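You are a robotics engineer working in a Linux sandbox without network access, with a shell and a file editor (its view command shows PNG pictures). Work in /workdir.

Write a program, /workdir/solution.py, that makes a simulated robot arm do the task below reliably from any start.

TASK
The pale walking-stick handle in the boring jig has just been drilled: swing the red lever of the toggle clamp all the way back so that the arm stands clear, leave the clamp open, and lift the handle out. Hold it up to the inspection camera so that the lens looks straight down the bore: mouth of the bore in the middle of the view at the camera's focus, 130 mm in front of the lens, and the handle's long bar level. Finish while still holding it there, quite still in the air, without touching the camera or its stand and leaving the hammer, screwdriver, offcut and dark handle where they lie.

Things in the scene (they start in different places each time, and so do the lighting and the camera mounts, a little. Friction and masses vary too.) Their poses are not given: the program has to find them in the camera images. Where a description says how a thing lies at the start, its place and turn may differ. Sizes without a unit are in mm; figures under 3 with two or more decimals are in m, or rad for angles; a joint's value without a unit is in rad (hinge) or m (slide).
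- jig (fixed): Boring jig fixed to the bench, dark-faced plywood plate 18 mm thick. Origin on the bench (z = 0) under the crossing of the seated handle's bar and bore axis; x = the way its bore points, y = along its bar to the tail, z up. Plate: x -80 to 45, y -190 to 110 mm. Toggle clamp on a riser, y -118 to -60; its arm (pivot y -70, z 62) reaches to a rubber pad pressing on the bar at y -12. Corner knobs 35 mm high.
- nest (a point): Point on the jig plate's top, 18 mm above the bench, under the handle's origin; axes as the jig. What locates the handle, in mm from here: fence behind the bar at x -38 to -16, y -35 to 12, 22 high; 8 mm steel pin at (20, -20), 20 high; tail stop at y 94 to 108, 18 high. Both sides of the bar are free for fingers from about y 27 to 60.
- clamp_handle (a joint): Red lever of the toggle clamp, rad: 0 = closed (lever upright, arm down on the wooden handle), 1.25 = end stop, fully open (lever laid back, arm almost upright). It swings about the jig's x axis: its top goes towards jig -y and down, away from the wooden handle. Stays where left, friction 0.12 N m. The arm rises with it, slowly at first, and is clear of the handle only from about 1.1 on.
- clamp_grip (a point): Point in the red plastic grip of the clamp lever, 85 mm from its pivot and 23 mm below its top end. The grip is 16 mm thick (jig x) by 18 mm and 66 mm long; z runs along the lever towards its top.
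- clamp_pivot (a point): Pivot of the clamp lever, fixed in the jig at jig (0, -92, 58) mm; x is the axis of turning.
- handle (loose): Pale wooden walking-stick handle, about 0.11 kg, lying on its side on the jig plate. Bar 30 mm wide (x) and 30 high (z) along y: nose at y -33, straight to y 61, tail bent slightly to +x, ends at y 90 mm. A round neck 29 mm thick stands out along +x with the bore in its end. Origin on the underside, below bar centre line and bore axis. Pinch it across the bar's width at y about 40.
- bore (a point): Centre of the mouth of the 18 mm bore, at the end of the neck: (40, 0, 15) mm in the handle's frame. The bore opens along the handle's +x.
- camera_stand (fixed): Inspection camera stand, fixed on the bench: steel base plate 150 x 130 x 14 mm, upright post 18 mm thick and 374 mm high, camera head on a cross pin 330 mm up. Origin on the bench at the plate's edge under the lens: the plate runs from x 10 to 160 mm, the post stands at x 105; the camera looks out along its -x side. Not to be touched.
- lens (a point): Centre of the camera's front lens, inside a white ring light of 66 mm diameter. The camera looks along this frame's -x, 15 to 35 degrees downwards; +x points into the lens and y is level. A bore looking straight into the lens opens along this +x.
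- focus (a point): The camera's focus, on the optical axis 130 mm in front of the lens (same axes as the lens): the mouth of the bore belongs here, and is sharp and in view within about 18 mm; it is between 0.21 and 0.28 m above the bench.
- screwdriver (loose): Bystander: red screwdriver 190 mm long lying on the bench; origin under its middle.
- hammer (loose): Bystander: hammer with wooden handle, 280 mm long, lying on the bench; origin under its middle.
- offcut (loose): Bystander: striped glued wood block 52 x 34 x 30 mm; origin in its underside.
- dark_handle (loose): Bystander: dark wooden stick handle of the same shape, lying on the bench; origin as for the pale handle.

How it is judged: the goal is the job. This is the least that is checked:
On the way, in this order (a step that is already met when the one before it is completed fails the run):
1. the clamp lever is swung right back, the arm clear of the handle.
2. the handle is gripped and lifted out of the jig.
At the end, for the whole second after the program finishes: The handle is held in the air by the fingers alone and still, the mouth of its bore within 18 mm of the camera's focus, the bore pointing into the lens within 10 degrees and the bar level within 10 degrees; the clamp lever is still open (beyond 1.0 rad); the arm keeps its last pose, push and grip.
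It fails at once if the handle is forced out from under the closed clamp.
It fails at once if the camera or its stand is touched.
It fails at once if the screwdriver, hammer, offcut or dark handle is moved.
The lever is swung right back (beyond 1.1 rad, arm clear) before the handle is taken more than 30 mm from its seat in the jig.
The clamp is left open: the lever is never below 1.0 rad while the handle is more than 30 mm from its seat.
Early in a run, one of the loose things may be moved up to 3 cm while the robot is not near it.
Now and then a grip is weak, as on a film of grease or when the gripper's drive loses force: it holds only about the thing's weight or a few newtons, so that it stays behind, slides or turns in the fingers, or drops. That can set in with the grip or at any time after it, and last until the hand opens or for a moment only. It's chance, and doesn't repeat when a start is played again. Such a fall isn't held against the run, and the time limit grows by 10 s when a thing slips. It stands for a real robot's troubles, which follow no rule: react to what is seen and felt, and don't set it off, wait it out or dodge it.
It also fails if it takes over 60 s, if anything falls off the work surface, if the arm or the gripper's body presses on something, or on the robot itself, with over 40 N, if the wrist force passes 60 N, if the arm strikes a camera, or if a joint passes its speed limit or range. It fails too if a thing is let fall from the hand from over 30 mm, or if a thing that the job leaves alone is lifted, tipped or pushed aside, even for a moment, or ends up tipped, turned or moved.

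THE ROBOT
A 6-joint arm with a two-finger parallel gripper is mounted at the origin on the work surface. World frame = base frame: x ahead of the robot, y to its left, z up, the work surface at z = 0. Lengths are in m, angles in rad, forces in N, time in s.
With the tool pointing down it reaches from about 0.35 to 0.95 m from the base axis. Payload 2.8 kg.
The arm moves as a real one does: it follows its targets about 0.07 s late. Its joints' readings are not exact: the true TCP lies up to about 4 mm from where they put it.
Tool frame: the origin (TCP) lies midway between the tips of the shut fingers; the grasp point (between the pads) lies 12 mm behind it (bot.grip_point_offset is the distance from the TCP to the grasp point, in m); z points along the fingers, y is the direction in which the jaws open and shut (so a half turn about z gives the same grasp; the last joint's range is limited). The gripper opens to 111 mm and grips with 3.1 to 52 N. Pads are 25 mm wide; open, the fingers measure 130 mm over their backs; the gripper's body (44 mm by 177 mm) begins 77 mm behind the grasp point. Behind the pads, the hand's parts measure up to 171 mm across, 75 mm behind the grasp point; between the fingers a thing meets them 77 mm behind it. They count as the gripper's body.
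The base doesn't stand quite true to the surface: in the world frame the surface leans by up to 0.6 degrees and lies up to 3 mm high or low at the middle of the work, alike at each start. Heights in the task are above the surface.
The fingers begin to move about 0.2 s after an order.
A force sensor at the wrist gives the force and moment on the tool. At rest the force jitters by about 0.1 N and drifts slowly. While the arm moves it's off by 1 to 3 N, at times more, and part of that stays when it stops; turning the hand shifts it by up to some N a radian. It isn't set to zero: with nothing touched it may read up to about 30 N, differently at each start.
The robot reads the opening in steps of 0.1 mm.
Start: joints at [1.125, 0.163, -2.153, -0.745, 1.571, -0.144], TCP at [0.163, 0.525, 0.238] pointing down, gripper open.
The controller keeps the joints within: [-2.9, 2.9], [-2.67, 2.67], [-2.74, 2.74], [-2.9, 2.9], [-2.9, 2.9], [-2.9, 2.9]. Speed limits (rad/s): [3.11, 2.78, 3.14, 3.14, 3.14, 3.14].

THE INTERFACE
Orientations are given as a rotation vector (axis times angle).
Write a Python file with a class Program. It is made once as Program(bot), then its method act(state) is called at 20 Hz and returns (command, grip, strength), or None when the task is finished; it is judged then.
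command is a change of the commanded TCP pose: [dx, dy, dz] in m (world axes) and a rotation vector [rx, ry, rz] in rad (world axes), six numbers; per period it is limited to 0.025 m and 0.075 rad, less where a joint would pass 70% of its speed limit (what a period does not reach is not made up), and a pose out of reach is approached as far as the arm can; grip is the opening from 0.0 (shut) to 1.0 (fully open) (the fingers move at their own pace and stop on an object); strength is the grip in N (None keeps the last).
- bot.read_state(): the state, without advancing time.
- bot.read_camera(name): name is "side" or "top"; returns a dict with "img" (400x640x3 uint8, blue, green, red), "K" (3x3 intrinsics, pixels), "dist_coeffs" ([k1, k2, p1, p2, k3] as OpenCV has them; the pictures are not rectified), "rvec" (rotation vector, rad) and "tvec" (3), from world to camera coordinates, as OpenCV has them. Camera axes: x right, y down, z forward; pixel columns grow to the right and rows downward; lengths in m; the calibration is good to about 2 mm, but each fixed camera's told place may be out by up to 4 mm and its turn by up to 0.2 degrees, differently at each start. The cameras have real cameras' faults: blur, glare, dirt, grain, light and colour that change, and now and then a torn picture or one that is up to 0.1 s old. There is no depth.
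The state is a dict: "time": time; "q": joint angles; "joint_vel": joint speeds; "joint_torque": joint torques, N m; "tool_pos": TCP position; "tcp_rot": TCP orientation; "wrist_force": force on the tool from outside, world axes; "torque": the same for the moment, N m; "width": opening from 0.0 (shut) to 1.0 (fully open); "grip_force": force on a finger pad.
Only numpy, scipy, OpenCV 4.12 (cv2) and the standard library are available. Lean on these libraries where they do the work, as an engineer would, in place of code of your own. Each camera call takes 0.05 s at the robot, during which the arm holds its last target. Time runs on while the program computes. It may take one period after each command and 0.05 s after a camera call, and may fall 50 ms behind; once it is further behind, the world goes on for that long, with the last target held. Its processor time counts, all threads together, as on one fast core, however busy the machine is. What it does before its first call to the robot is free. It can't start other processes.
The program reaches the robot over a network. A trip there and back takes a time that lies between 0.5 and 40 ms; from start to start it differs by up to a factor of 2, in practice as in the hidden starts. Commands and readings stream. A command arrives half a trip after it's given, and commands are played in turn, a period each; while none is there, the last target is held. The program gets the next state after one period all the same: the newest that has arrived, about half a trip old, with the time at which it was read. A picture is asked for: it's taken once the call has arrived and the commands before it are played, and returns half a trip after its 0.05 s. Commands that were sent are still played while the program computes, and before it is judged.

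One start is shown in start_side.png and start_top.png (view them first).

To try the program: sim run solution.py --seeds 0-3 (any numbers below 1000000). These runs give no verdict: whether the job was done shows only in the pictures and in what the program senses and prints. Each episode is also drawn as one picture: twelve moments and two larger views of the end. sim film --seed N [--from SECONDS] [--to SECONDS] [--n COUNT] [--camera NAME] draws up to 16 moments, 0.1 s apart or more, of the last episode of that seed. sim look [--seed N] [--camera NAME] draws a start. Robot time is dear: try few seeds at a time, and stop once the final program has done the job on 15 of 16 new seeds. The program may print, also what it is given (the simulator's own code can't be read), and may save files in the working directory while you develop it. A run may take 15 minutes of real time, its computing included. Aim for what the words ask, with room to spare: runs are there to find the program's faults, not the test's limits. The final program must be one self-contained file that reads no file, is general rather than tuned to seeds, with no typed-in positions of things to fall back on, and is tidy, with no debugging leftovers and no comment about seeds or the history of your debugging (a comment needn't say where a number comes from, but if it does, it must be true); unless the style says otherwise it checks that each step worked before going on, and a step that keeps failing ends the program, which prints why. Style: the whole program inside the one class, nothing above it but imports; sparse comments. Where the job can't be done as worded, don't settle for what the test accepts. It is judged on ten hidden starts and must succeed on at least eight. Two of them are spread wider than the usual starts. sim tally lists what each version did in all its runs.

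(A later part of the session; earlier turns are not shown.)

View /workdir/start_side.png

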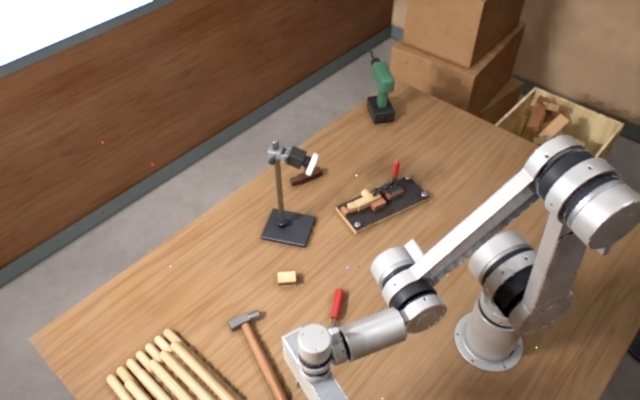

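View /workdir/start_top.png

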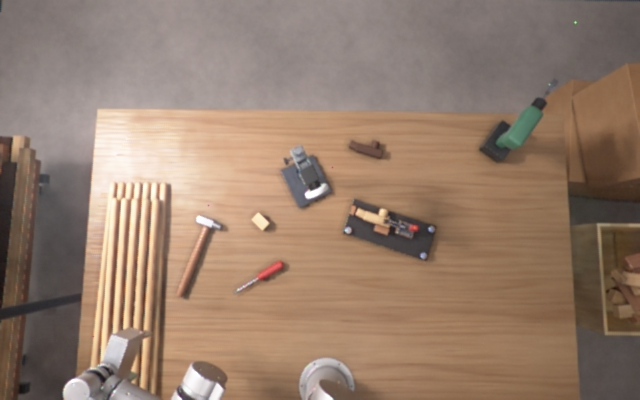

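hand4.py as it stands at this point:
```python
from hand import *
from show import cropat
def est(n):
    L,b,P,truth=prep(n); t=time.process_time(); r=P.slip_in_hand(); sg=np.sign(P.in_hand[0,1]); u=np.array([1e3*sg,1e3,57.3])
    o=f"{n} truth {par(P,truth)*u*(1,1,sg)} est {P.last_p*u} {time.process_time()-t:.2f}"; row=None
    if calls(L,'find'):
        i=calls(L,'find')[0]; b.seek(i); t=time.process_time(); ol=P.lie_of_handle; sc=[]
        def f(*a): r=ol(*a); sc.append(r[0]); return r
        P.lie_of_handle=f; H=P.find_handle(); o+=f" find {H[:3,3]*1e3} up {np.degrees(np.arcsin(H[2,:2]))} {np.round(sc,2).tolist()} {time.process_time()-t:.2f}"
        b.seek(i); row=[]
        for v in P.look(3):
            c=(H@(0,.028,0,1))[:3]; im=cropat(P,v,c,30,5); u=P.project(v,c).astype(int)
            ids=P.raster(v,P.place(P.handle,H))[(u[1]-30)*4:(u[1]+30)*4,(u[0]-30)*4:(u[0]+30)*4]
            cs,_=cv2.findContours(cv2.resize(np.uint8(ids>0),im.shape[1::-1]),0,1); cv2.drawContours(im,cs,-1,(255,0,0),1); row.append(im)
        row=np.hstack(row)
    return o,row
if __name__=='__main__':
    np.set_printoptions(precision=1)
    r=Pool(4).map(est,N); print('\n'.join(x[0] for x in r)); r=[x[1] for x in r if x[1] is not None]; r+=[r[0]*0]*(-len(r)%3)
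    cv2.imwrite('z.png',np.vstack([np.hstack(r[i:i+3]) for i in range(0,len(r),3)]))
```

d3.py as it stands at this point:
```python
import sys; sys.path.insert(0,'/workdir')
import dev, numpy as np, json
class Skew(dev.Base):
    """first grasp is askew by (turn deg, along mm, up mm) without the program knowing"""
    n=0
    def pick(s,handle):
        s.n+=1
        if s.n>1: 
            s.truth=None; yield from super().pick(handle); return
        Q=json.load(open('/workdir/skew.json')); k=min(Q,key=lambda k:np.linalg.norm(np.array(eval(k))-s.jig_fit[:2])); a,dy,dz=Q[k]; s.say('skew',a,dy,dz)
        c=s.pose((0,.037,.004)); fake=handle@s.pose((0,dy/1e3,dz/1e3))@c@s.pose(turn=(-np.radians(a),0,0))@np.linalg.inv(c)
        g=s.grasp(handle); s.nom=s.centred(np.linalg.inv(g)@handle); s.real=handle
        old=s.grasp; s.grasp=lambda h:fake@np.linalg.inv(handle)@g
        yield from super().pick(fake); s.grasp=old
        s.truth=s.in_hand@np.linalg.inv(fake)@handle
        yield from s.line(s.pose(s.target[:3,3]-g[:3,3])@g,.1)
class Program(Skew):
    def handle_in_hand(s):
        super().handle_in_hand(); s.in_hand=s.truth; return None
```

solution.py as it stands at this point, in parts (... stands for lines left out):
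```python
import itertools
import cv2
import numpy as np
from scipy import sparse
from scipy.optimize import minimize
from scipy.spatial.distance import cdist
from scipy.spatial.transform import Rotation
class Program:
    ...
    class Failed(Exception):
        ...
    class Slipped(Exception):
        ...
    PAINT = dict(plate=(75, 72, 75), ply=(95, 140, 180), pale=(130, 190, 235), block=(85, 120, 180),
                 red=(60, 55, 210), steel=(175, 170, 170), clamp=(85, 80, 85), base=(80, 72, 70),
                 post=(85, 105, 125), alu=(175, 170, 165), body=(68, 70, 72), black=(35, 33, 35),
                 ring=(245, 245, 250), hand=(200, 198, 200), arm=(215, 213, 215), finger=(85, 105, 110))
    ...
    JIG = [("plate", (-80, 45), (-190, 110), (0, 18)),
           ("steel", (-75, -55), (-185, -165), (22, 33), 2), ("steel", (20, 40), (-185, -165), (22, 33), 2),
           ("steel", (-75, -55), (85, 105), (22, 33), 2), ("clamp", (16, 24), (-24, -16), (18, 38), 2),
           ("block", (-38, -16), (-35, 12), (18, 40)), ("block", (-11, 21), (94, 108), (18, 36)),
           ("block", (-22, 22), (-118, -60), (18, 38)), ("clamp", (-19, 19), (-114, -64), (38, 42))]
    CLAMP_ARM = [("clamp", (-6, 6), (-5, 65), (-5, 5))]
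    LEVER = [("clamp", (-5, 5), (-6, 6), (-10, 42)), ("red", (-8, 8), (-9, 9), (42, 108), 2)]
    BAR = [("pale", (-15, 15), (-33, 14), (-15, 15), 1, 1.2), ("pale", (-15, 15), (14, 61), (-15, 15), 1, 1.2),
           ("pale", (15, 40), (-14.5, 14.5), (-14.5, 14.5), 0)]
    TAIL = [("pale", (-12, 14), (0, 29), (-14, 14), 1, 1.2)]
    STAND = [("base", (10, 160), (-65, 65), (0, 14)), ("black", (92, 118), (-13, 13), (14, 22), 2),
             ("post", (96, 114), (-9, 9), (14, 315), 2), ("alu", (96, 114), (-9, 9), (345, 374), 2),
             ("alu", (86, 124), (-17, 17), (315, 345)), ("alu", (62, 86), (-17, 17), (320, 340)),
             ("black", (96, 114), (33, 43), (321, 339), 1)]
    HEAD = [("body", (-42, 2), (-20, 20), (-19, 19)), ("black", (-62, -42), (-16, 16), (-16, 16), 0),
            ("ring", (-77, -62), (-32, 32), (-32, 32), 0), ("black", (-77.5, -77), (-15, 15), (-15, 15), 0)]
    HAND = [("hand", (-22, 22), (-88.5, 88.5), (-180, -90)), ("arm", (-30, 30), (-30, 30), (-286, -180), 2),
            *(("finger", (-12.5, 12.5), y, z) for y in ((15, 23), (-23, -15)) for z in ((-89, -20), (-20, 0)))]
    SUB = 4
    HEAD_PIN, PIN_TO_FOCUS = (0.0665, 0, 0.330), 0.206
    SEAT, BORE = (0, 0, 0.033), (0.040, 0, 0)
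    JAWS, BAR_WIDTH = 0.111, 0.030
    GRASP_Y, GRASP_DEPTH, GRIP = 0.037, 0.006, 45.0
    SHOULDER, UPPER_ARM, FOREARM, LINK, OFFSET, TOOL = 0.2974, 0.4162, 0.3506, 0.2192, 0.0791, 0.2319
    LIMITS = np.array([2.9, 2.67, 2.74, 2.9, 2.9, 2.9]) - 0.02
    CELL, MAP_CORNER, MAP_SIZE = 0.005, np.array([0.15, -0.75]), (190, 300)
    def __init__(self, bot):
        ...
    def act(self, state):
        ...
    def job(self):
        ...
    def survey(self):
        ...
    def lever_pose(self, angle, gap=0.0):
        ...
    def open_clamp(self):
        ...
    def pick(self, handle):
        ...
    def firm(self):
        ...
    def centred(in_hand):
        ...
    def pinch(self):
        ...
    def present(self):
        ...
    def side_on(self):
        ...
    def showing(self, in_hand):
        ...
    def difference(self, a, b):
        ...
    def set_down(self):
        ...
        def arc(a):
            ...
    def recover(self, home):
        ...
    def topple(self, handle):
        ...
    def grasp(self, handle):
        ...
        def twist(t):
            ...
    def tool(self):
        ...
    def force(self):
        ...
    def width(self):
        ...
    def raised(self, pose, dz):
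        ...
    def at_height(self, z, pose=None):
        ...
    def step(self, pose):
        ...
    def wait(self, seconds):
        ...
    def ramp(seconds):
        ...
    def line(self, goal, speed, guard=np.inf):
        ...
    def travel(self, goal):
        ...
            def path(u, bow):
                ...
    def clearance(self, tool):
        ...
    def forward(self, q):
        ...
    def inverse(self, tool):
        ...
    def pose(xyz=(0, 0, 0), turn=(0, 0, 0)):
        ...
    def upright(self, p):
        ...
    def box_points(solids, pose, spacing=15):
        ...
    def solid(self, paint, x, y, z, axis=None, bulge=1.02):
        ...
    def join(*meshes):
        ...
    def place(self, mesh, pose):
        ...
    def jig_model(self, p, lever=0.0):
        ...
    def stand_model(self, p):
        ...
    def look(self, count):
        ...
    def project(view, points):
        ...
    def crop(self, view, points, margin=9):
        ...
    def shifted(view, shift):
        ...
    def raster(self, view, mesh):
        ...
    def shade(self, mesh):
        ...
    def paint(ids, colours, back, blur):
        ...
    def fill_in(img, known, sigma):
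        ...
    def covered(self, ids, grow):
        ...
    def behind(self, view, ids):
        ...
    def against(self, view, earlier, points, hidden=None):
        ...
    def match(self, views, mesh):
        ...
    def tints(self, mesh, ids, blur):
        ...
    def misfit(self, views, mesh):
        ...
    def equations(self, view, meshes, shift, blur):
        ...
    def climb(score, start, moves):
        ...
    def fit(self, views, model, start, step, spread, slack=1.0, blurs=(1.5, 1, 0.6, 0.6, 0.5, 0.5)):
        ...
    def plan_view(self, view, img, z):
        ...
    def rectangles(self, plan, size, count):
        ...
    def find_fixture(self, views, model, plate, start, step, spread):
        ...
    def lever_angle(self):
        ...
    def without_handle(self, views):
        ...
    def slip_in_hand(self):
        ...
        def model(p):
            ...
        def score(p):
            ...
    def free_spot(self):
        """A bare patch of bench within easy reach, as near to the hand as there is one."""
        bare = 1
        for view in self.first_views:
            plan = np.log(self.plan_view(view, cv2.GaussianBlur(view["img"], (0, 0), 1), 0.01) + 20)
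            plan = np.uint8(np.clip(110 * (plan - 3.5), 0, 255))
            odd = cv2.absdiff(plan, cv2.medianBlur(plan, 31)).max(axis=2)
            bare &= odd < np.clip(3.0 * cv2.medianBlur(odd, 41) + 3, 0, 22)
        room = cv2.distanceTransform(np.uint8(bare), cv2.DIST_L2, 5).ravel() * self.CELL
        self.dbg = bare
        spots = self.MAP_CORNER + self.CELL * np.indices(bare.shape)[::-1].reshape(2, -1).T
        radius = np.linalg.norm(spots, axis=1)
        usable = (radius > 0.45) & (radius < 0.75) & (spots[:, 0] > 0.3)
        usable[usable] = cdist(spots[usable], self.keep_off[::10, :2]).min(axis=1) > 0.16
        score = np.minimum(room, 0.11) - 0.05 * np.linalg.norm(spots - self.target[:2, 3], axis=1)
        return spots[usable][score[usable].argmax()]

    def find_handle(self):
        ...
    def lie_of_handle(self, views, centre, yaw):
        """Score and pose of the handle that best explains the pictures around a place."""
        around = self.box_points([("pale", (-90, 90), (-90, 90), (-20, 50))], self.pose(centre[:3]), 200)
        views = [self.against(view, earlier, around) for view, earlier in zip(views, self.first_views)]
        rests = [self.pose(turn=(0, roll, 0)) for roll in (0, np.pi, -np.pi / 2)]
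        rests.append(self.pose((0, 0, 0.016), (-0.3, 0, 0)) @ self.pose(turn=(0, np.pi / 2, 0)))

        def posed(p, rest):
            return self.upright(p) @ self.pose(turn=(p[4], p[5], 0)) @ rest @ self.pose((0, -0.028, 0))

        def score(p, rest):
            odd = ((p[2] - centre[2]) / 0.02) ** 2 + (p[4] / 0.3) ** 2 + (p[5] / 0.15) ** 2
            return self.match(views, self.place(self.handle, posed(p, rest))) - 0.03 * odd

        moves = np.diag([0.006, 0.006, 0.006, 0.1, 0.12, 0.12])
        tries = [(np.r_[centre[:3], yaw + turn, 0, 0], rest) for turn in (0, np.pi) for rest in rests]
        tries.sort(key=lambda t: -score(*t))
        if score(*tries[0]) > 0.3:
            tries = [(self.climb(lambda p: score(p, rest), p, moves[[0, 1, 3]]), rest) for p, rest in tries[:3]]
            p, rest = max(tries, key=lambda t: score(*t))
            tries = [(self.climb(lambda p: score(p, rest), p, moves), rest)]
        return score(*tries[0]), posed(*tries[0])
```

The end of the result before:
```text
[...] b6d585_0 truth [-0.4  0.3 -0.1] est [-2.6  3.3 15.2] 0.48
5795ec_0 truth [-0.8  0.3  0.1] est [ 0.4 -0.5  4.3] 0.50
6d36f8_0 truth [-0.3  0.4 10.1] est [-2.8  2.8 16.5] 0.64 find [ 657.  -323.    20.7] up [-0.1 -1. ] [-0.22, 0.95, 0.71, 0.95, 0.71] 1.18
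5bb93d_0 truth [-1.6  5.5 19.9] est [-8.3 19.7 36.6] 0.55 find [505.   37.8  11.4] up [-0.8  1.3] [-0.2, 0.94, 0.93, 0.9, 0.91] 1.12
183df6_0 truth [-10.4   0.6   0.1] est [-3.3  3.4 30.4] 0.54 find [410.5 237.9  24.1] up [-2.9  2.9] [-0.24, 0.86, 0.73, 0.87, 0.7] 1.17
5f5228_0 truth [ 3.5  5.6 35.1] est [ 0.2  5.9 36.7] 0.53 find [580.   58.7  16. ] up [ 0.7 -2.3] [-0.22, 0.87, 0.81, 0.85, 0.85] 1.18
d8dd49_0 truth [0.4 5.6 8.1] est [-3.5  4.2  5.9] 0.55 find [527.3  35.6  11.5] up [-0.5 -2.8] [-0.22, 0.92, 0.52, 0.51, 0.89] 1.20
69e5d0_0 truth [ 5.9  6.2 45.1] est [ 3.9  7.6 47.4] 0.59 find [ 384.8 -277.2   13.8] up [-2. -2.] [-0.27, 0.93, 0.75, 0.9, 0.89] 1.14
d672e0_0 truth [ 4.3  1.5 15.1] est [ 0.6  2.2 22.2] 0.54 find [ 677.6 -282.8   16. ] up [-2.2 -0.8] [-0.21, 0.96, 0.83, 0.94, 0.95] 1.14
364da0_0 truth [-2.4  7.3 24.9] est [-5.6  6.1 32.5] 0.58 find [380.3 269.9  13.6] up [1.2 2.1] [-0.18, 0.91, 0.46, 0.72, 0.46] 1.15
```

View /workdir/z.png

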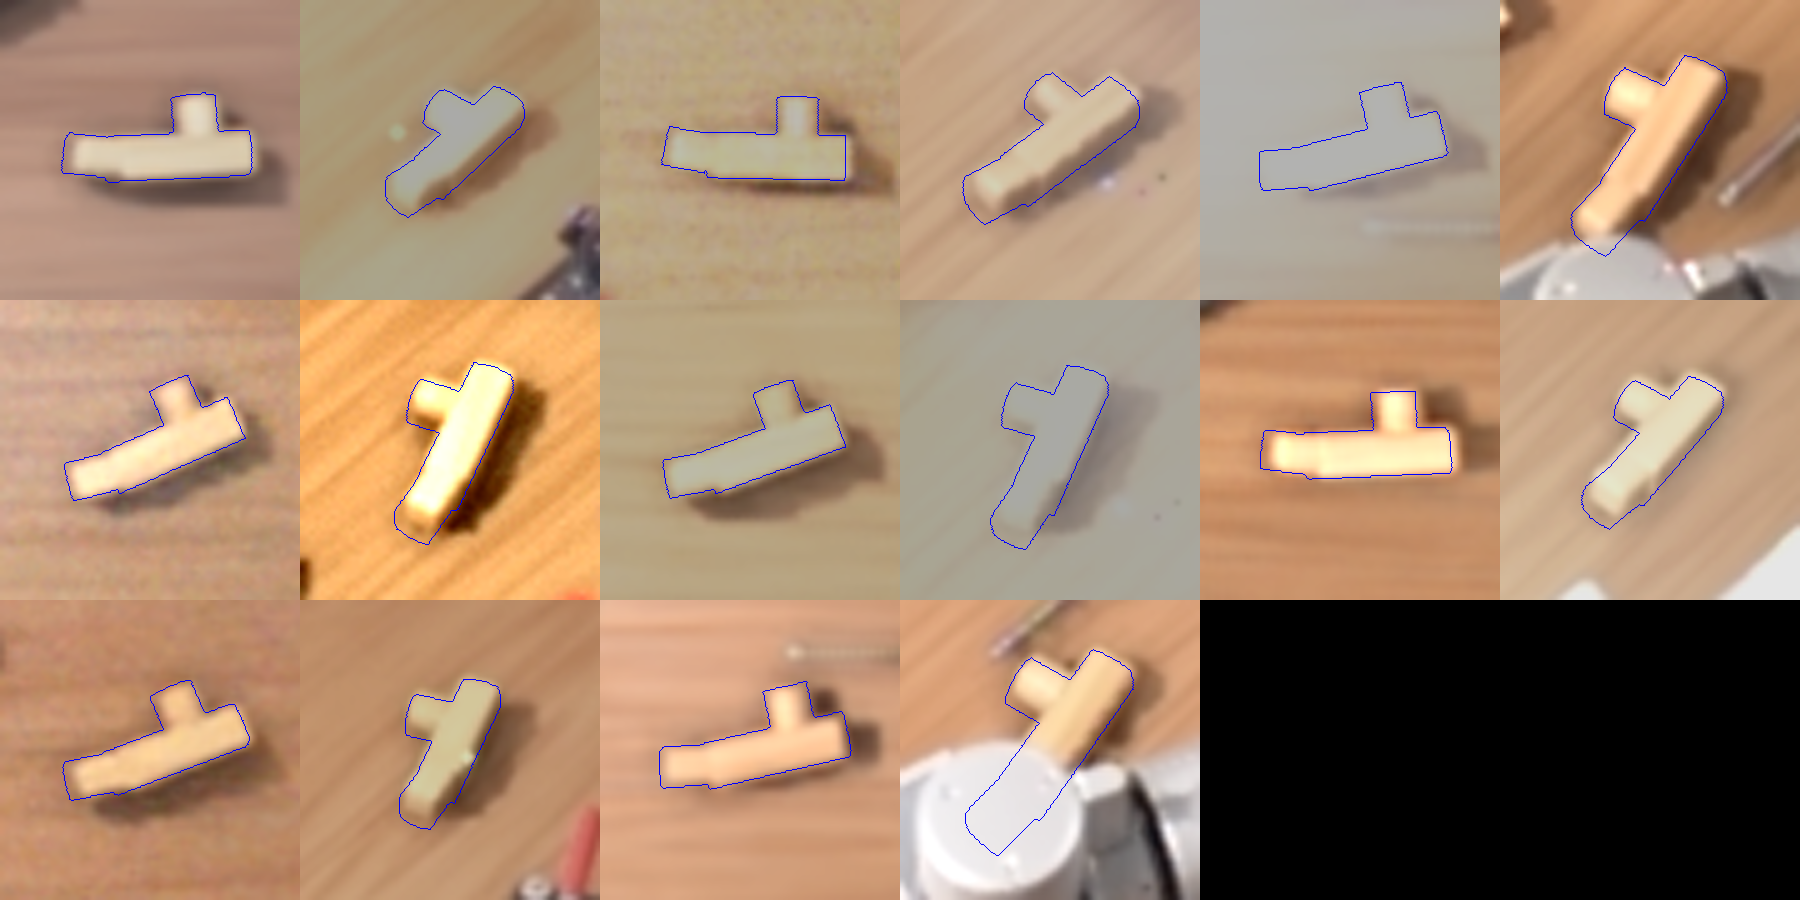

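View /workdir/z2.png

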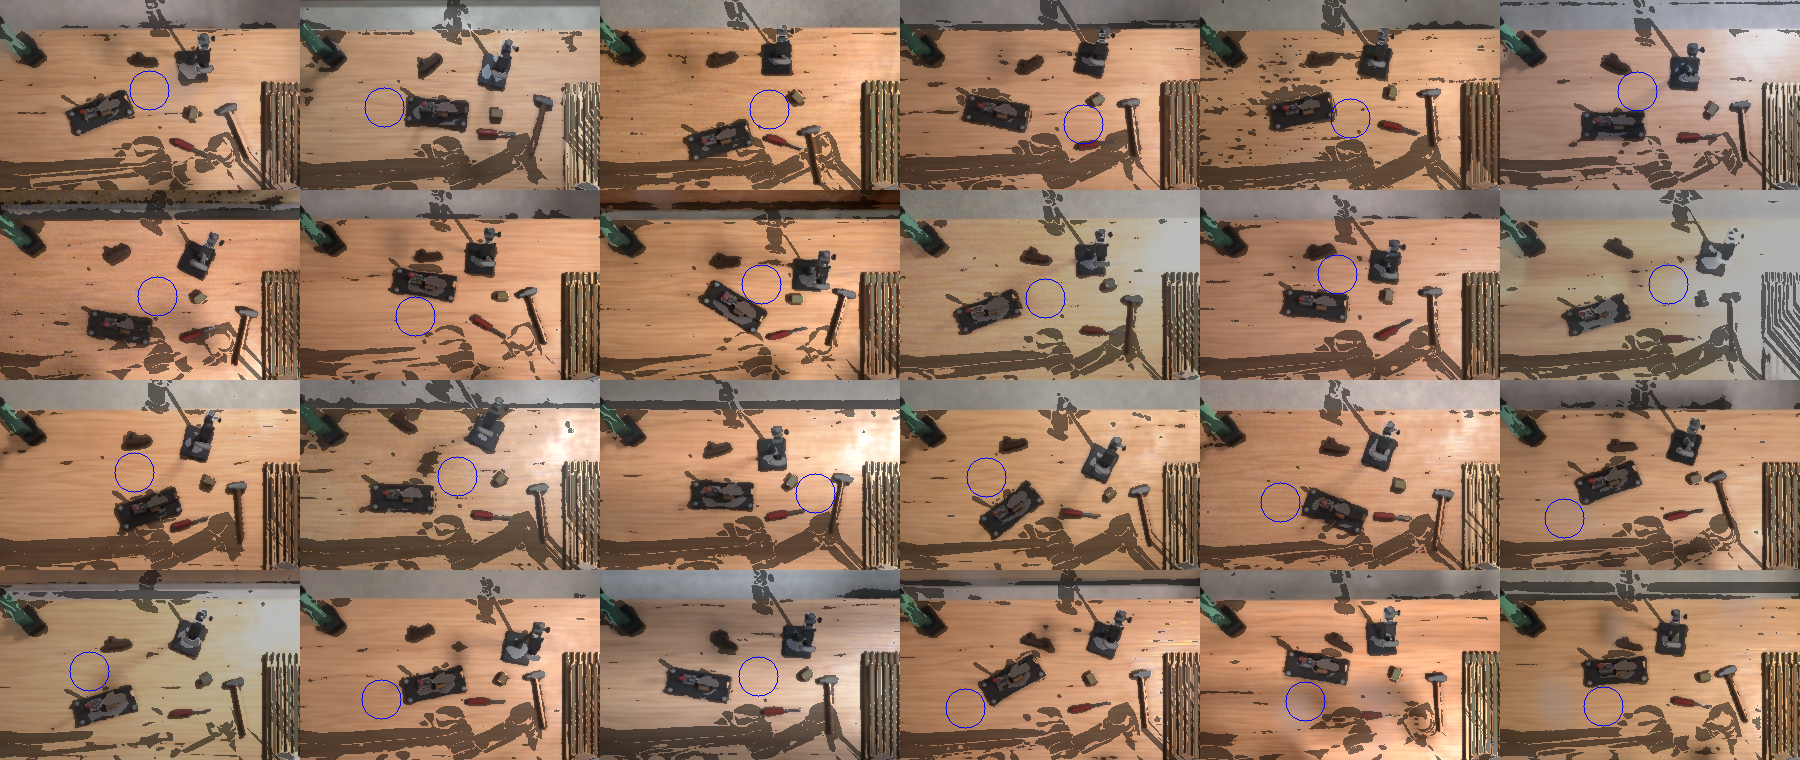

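```bash
cd /workdir; export OMP_NUM_THREADS=1 OPENBLAS_NUM_THREADS=1; python3 - <<'E'
s=open('solution.py').read()
def rep(a,b):
    global s
    assert s.count(a)==1,a
    s=s.replace(a,b)
rep("""        room = cv2.distanceTransform(np.uint8(bare), cv2.DIST_L2, 5).ravel() * self.CELL
        self.dbg = bare
""","""        _, blobs, stats, _ = cv2.connectedComponentsWithStats(np.uint8(1 - bare))
        bare = np.uint8(bare | (stats[blobs, cv2.CC_STAT_AREA] < 20))
        room = cv2.distanceTransform(bare, cv2.DIST_L2, 5).ravel() * self.CELL
""")
rep("np.minimum(room, 0.11) - 0.05","np.minimum(room, 0.125) - 0.05")
rep("""            odd = ((p[2] - centre[2]) / 0.02) ** 2 + (p[4] / 0.3) ** 2 + (p[5] / 0.15) ** 2
            return self.match(views, self.place(self.handle, posed(p, rest))) - 0.03 * odd
""","""            odd = ((p[2] - height) / 0.005) ** 2 + (p[4] / 0.1) ** 2 + (p[5] / 0.06) ** 2
            return self.match(views, self.place(self.handle, posed(p, rest))) - firmness * odd
""")
rep("""        rests = [self.pose(turn""","""        off_jig = cdist([centre[:2]], self.box_points(self.JIG[:1], self.jig)[:, :2]).min()
        height, firmness = 0.033 if off_jig < 0.012 else 0.015, 0.002 if off_jig < 0.06 else 0.03
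        rests = [self.pose(turn""")
rep("tries = [(np.r_[centre[:3], yaw + turn, 0, 0]","tries = [(np.r_[centre[:2], height, yaw + turn, 0, 0]")
open('solution.py','w').write(s)
E
python3 hand4.py | cut -c60-; cat > d4.py <<'E'
import sys; sys.path.insert(0,'/workdir')
import d3
class Program(d3.Skew): pass
E
sed -i 's/^class Program(Skew):/class Old(Skew):/' d3.py
python3 - <<'E'
import pickle,json
r=pickle.load(open('/workdir/res.pkl','rb'))
sk={2:(0,0,0),11:(0,0,0),0:(12,0,2),22:(20,0,4),7:(10,0,0),15:(15,0,3)}
json.dump({str(tuple(map(float,r[i][0][:2]))):v for i,v in sk.items()},open('/workdir/skew.json','w'))
E
sim run d4.py --seeds 2,11,0,22 | grep -v drawn
```

```text



ind [ 658.3 -324.6   17.6] up [-0.1 -0.2] [-0.22, 0.94, 0.68, 0.94, 0.94] 1.04
ind [505.   37.9  13. ] up [0.2 1.1] [-0.21, 0.93, 0.93, 0.93, 0.93] 1.06
5 find [412.  237.3  17.4] up [-0.2 -0.4] [-0.23, 0.85, 0.7, 0.85, 0.7] 1.10
ind [580.3  58.5  15. ] up [0. 0.] [-0.22, 0.86, 0.81, 0.86, 0.79] 1.10
 [526.   37.5  13.8] up [ 0.1 -0.7] [-0.22, 0.91, 0.51, 0.51, 0.91] 1.08
ind [ 385.  -276.8   14.4] up [-0.4 -0.8] [-0.27, 0.92, 0.74, 0.92, 0.66] 1.11
ind [ 678.4 -283.    16. ] up [ 0.1 -0.3] [-0.21, 0.96, 0.8, 0.96, 0.79] 1.02
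ind [380.2 270.3  14.3] up [0.4 1.2] [-0.18, 0.91, 0.47, 0.74, 0.47] 1.10
seed 2: ran (30.74 s, 2.87 s of it while the program computed)
  peaks (forces smoothed over 0.04 s; joint_speed as a share of its limit): {'wrist_N': 15.02, 'joint_speed': 0.33}
  printed:
    log b6d585_1
    0.5 jig [ 0.4222 -0.1159  0.0005 -0.2754] stand [ 0.7175  0.1332  0.0009 -0.0085  0.4097]
    14.7 lever 1.2750000000000001
    14.7 skew 0 0 0
    20.0 pinched, moved [0. 0. 0.] 0.03042496395097332
    23.9 in hand [ 3.5 13.7]
    26.3 in hand [3.  4.1]
    28.9 in hand [ 3.5 12.3]
seed 11: ran (32.79 s, 3.11 s of it while the program computed)
  peaks (forces smoothed over 0.04 s; joint_speed as a share of its limit): {'wrist_N': 13.91, 'joint_speed': 0.46}
  printed:
    log 183df6_1
    0.5 jig [ 0.5022 -0.2245  0.001  -0.3041] stand [0.6757 0.2933 0.0015 0.2287 0.4482]
    15.1 lever 1.2750000000000001
    15.1 skew 0 0 0
    20.3 pinched, moved [0. 0. 0.] 0.029869763878875268
    25.0 in hand [ 2.6 10.9]
    27.9 in hand [3.3 1.2]
    30.8 in hand [ 2.5 12.7]
seed 0: ran (54.98 s, 4.28 s of it while the program computed)
  peaks (forces smoothed over 0.04 s; joint_speed as a share of its limit): {'wrist_N': 15.6, 'joint_speed': 0.43}
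  printed:
    log bc8b86_0
    0.4 jig [ 0.5635 -0.2141 -0.0016 -0.373 ] stand [ 0.6855  0.2145 -0.0009 -0.0984  0.5722]
    15.0 lever 1.2750000000000001
    15.0 skew 12 0 2
    20.4 pinched, moved [0. 0. 0.] 0.029869763878875268
    25.6 in hand [ 5.1 19.6]
    28.1 in hand [ 5.3 15.4]
    At 33.9 s the handle was not held well and was laid down.
    39.2 found [0.551  0.0088 0.0136] [ 0.7992 -0.601   0.0106] [-0.008   0.0069  0.9999]
    48.5 pinched, moved [0. 0. 0.] 0.02998080389329488
    53.1 in hand [4.7 0. ]
seed 22: ran (56.71 s, 4.34 s of it while the program computed)
  peaks (forces smoothed over 0.04 s; joint_speed as a share of its limit): {'wrist_N': 20.13, 'joint_speed': 0.44}
  printed:
    log b19fbb_0
    0.5 jig [ 0.6172 -0.1225 -0.0004  0.1583] stand [ 0.6681  0.158   0.0002 -0.0638  0.4146]
    15.5 lever 1.2750000000000001
    15.5 skew 20 0 4
    20.9 pinched, moved [0. 0. 0.] 0.029869763878875268
    26.3 in hand [ 7.9 21.4]
    28.9 in hand [ 4.9 21.9]
    At 34.0 s the handle was not held well and was laid down.
    40.7 found [0.4732 0.0647 0.0145] [ 0.7376 -0.6752  0.0059] [0.0021 0.0111 0.9999]
    49.5 pinched, moved [0. 0. 0.] 0.02998080389329488
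    At 49.5 s the grip is weak: gripping afresh.
    51.2 pinched, moved [0. 0. 0.] 0.029869763878875268
    54.8 in hand [3.5 3.5]
4 run
```

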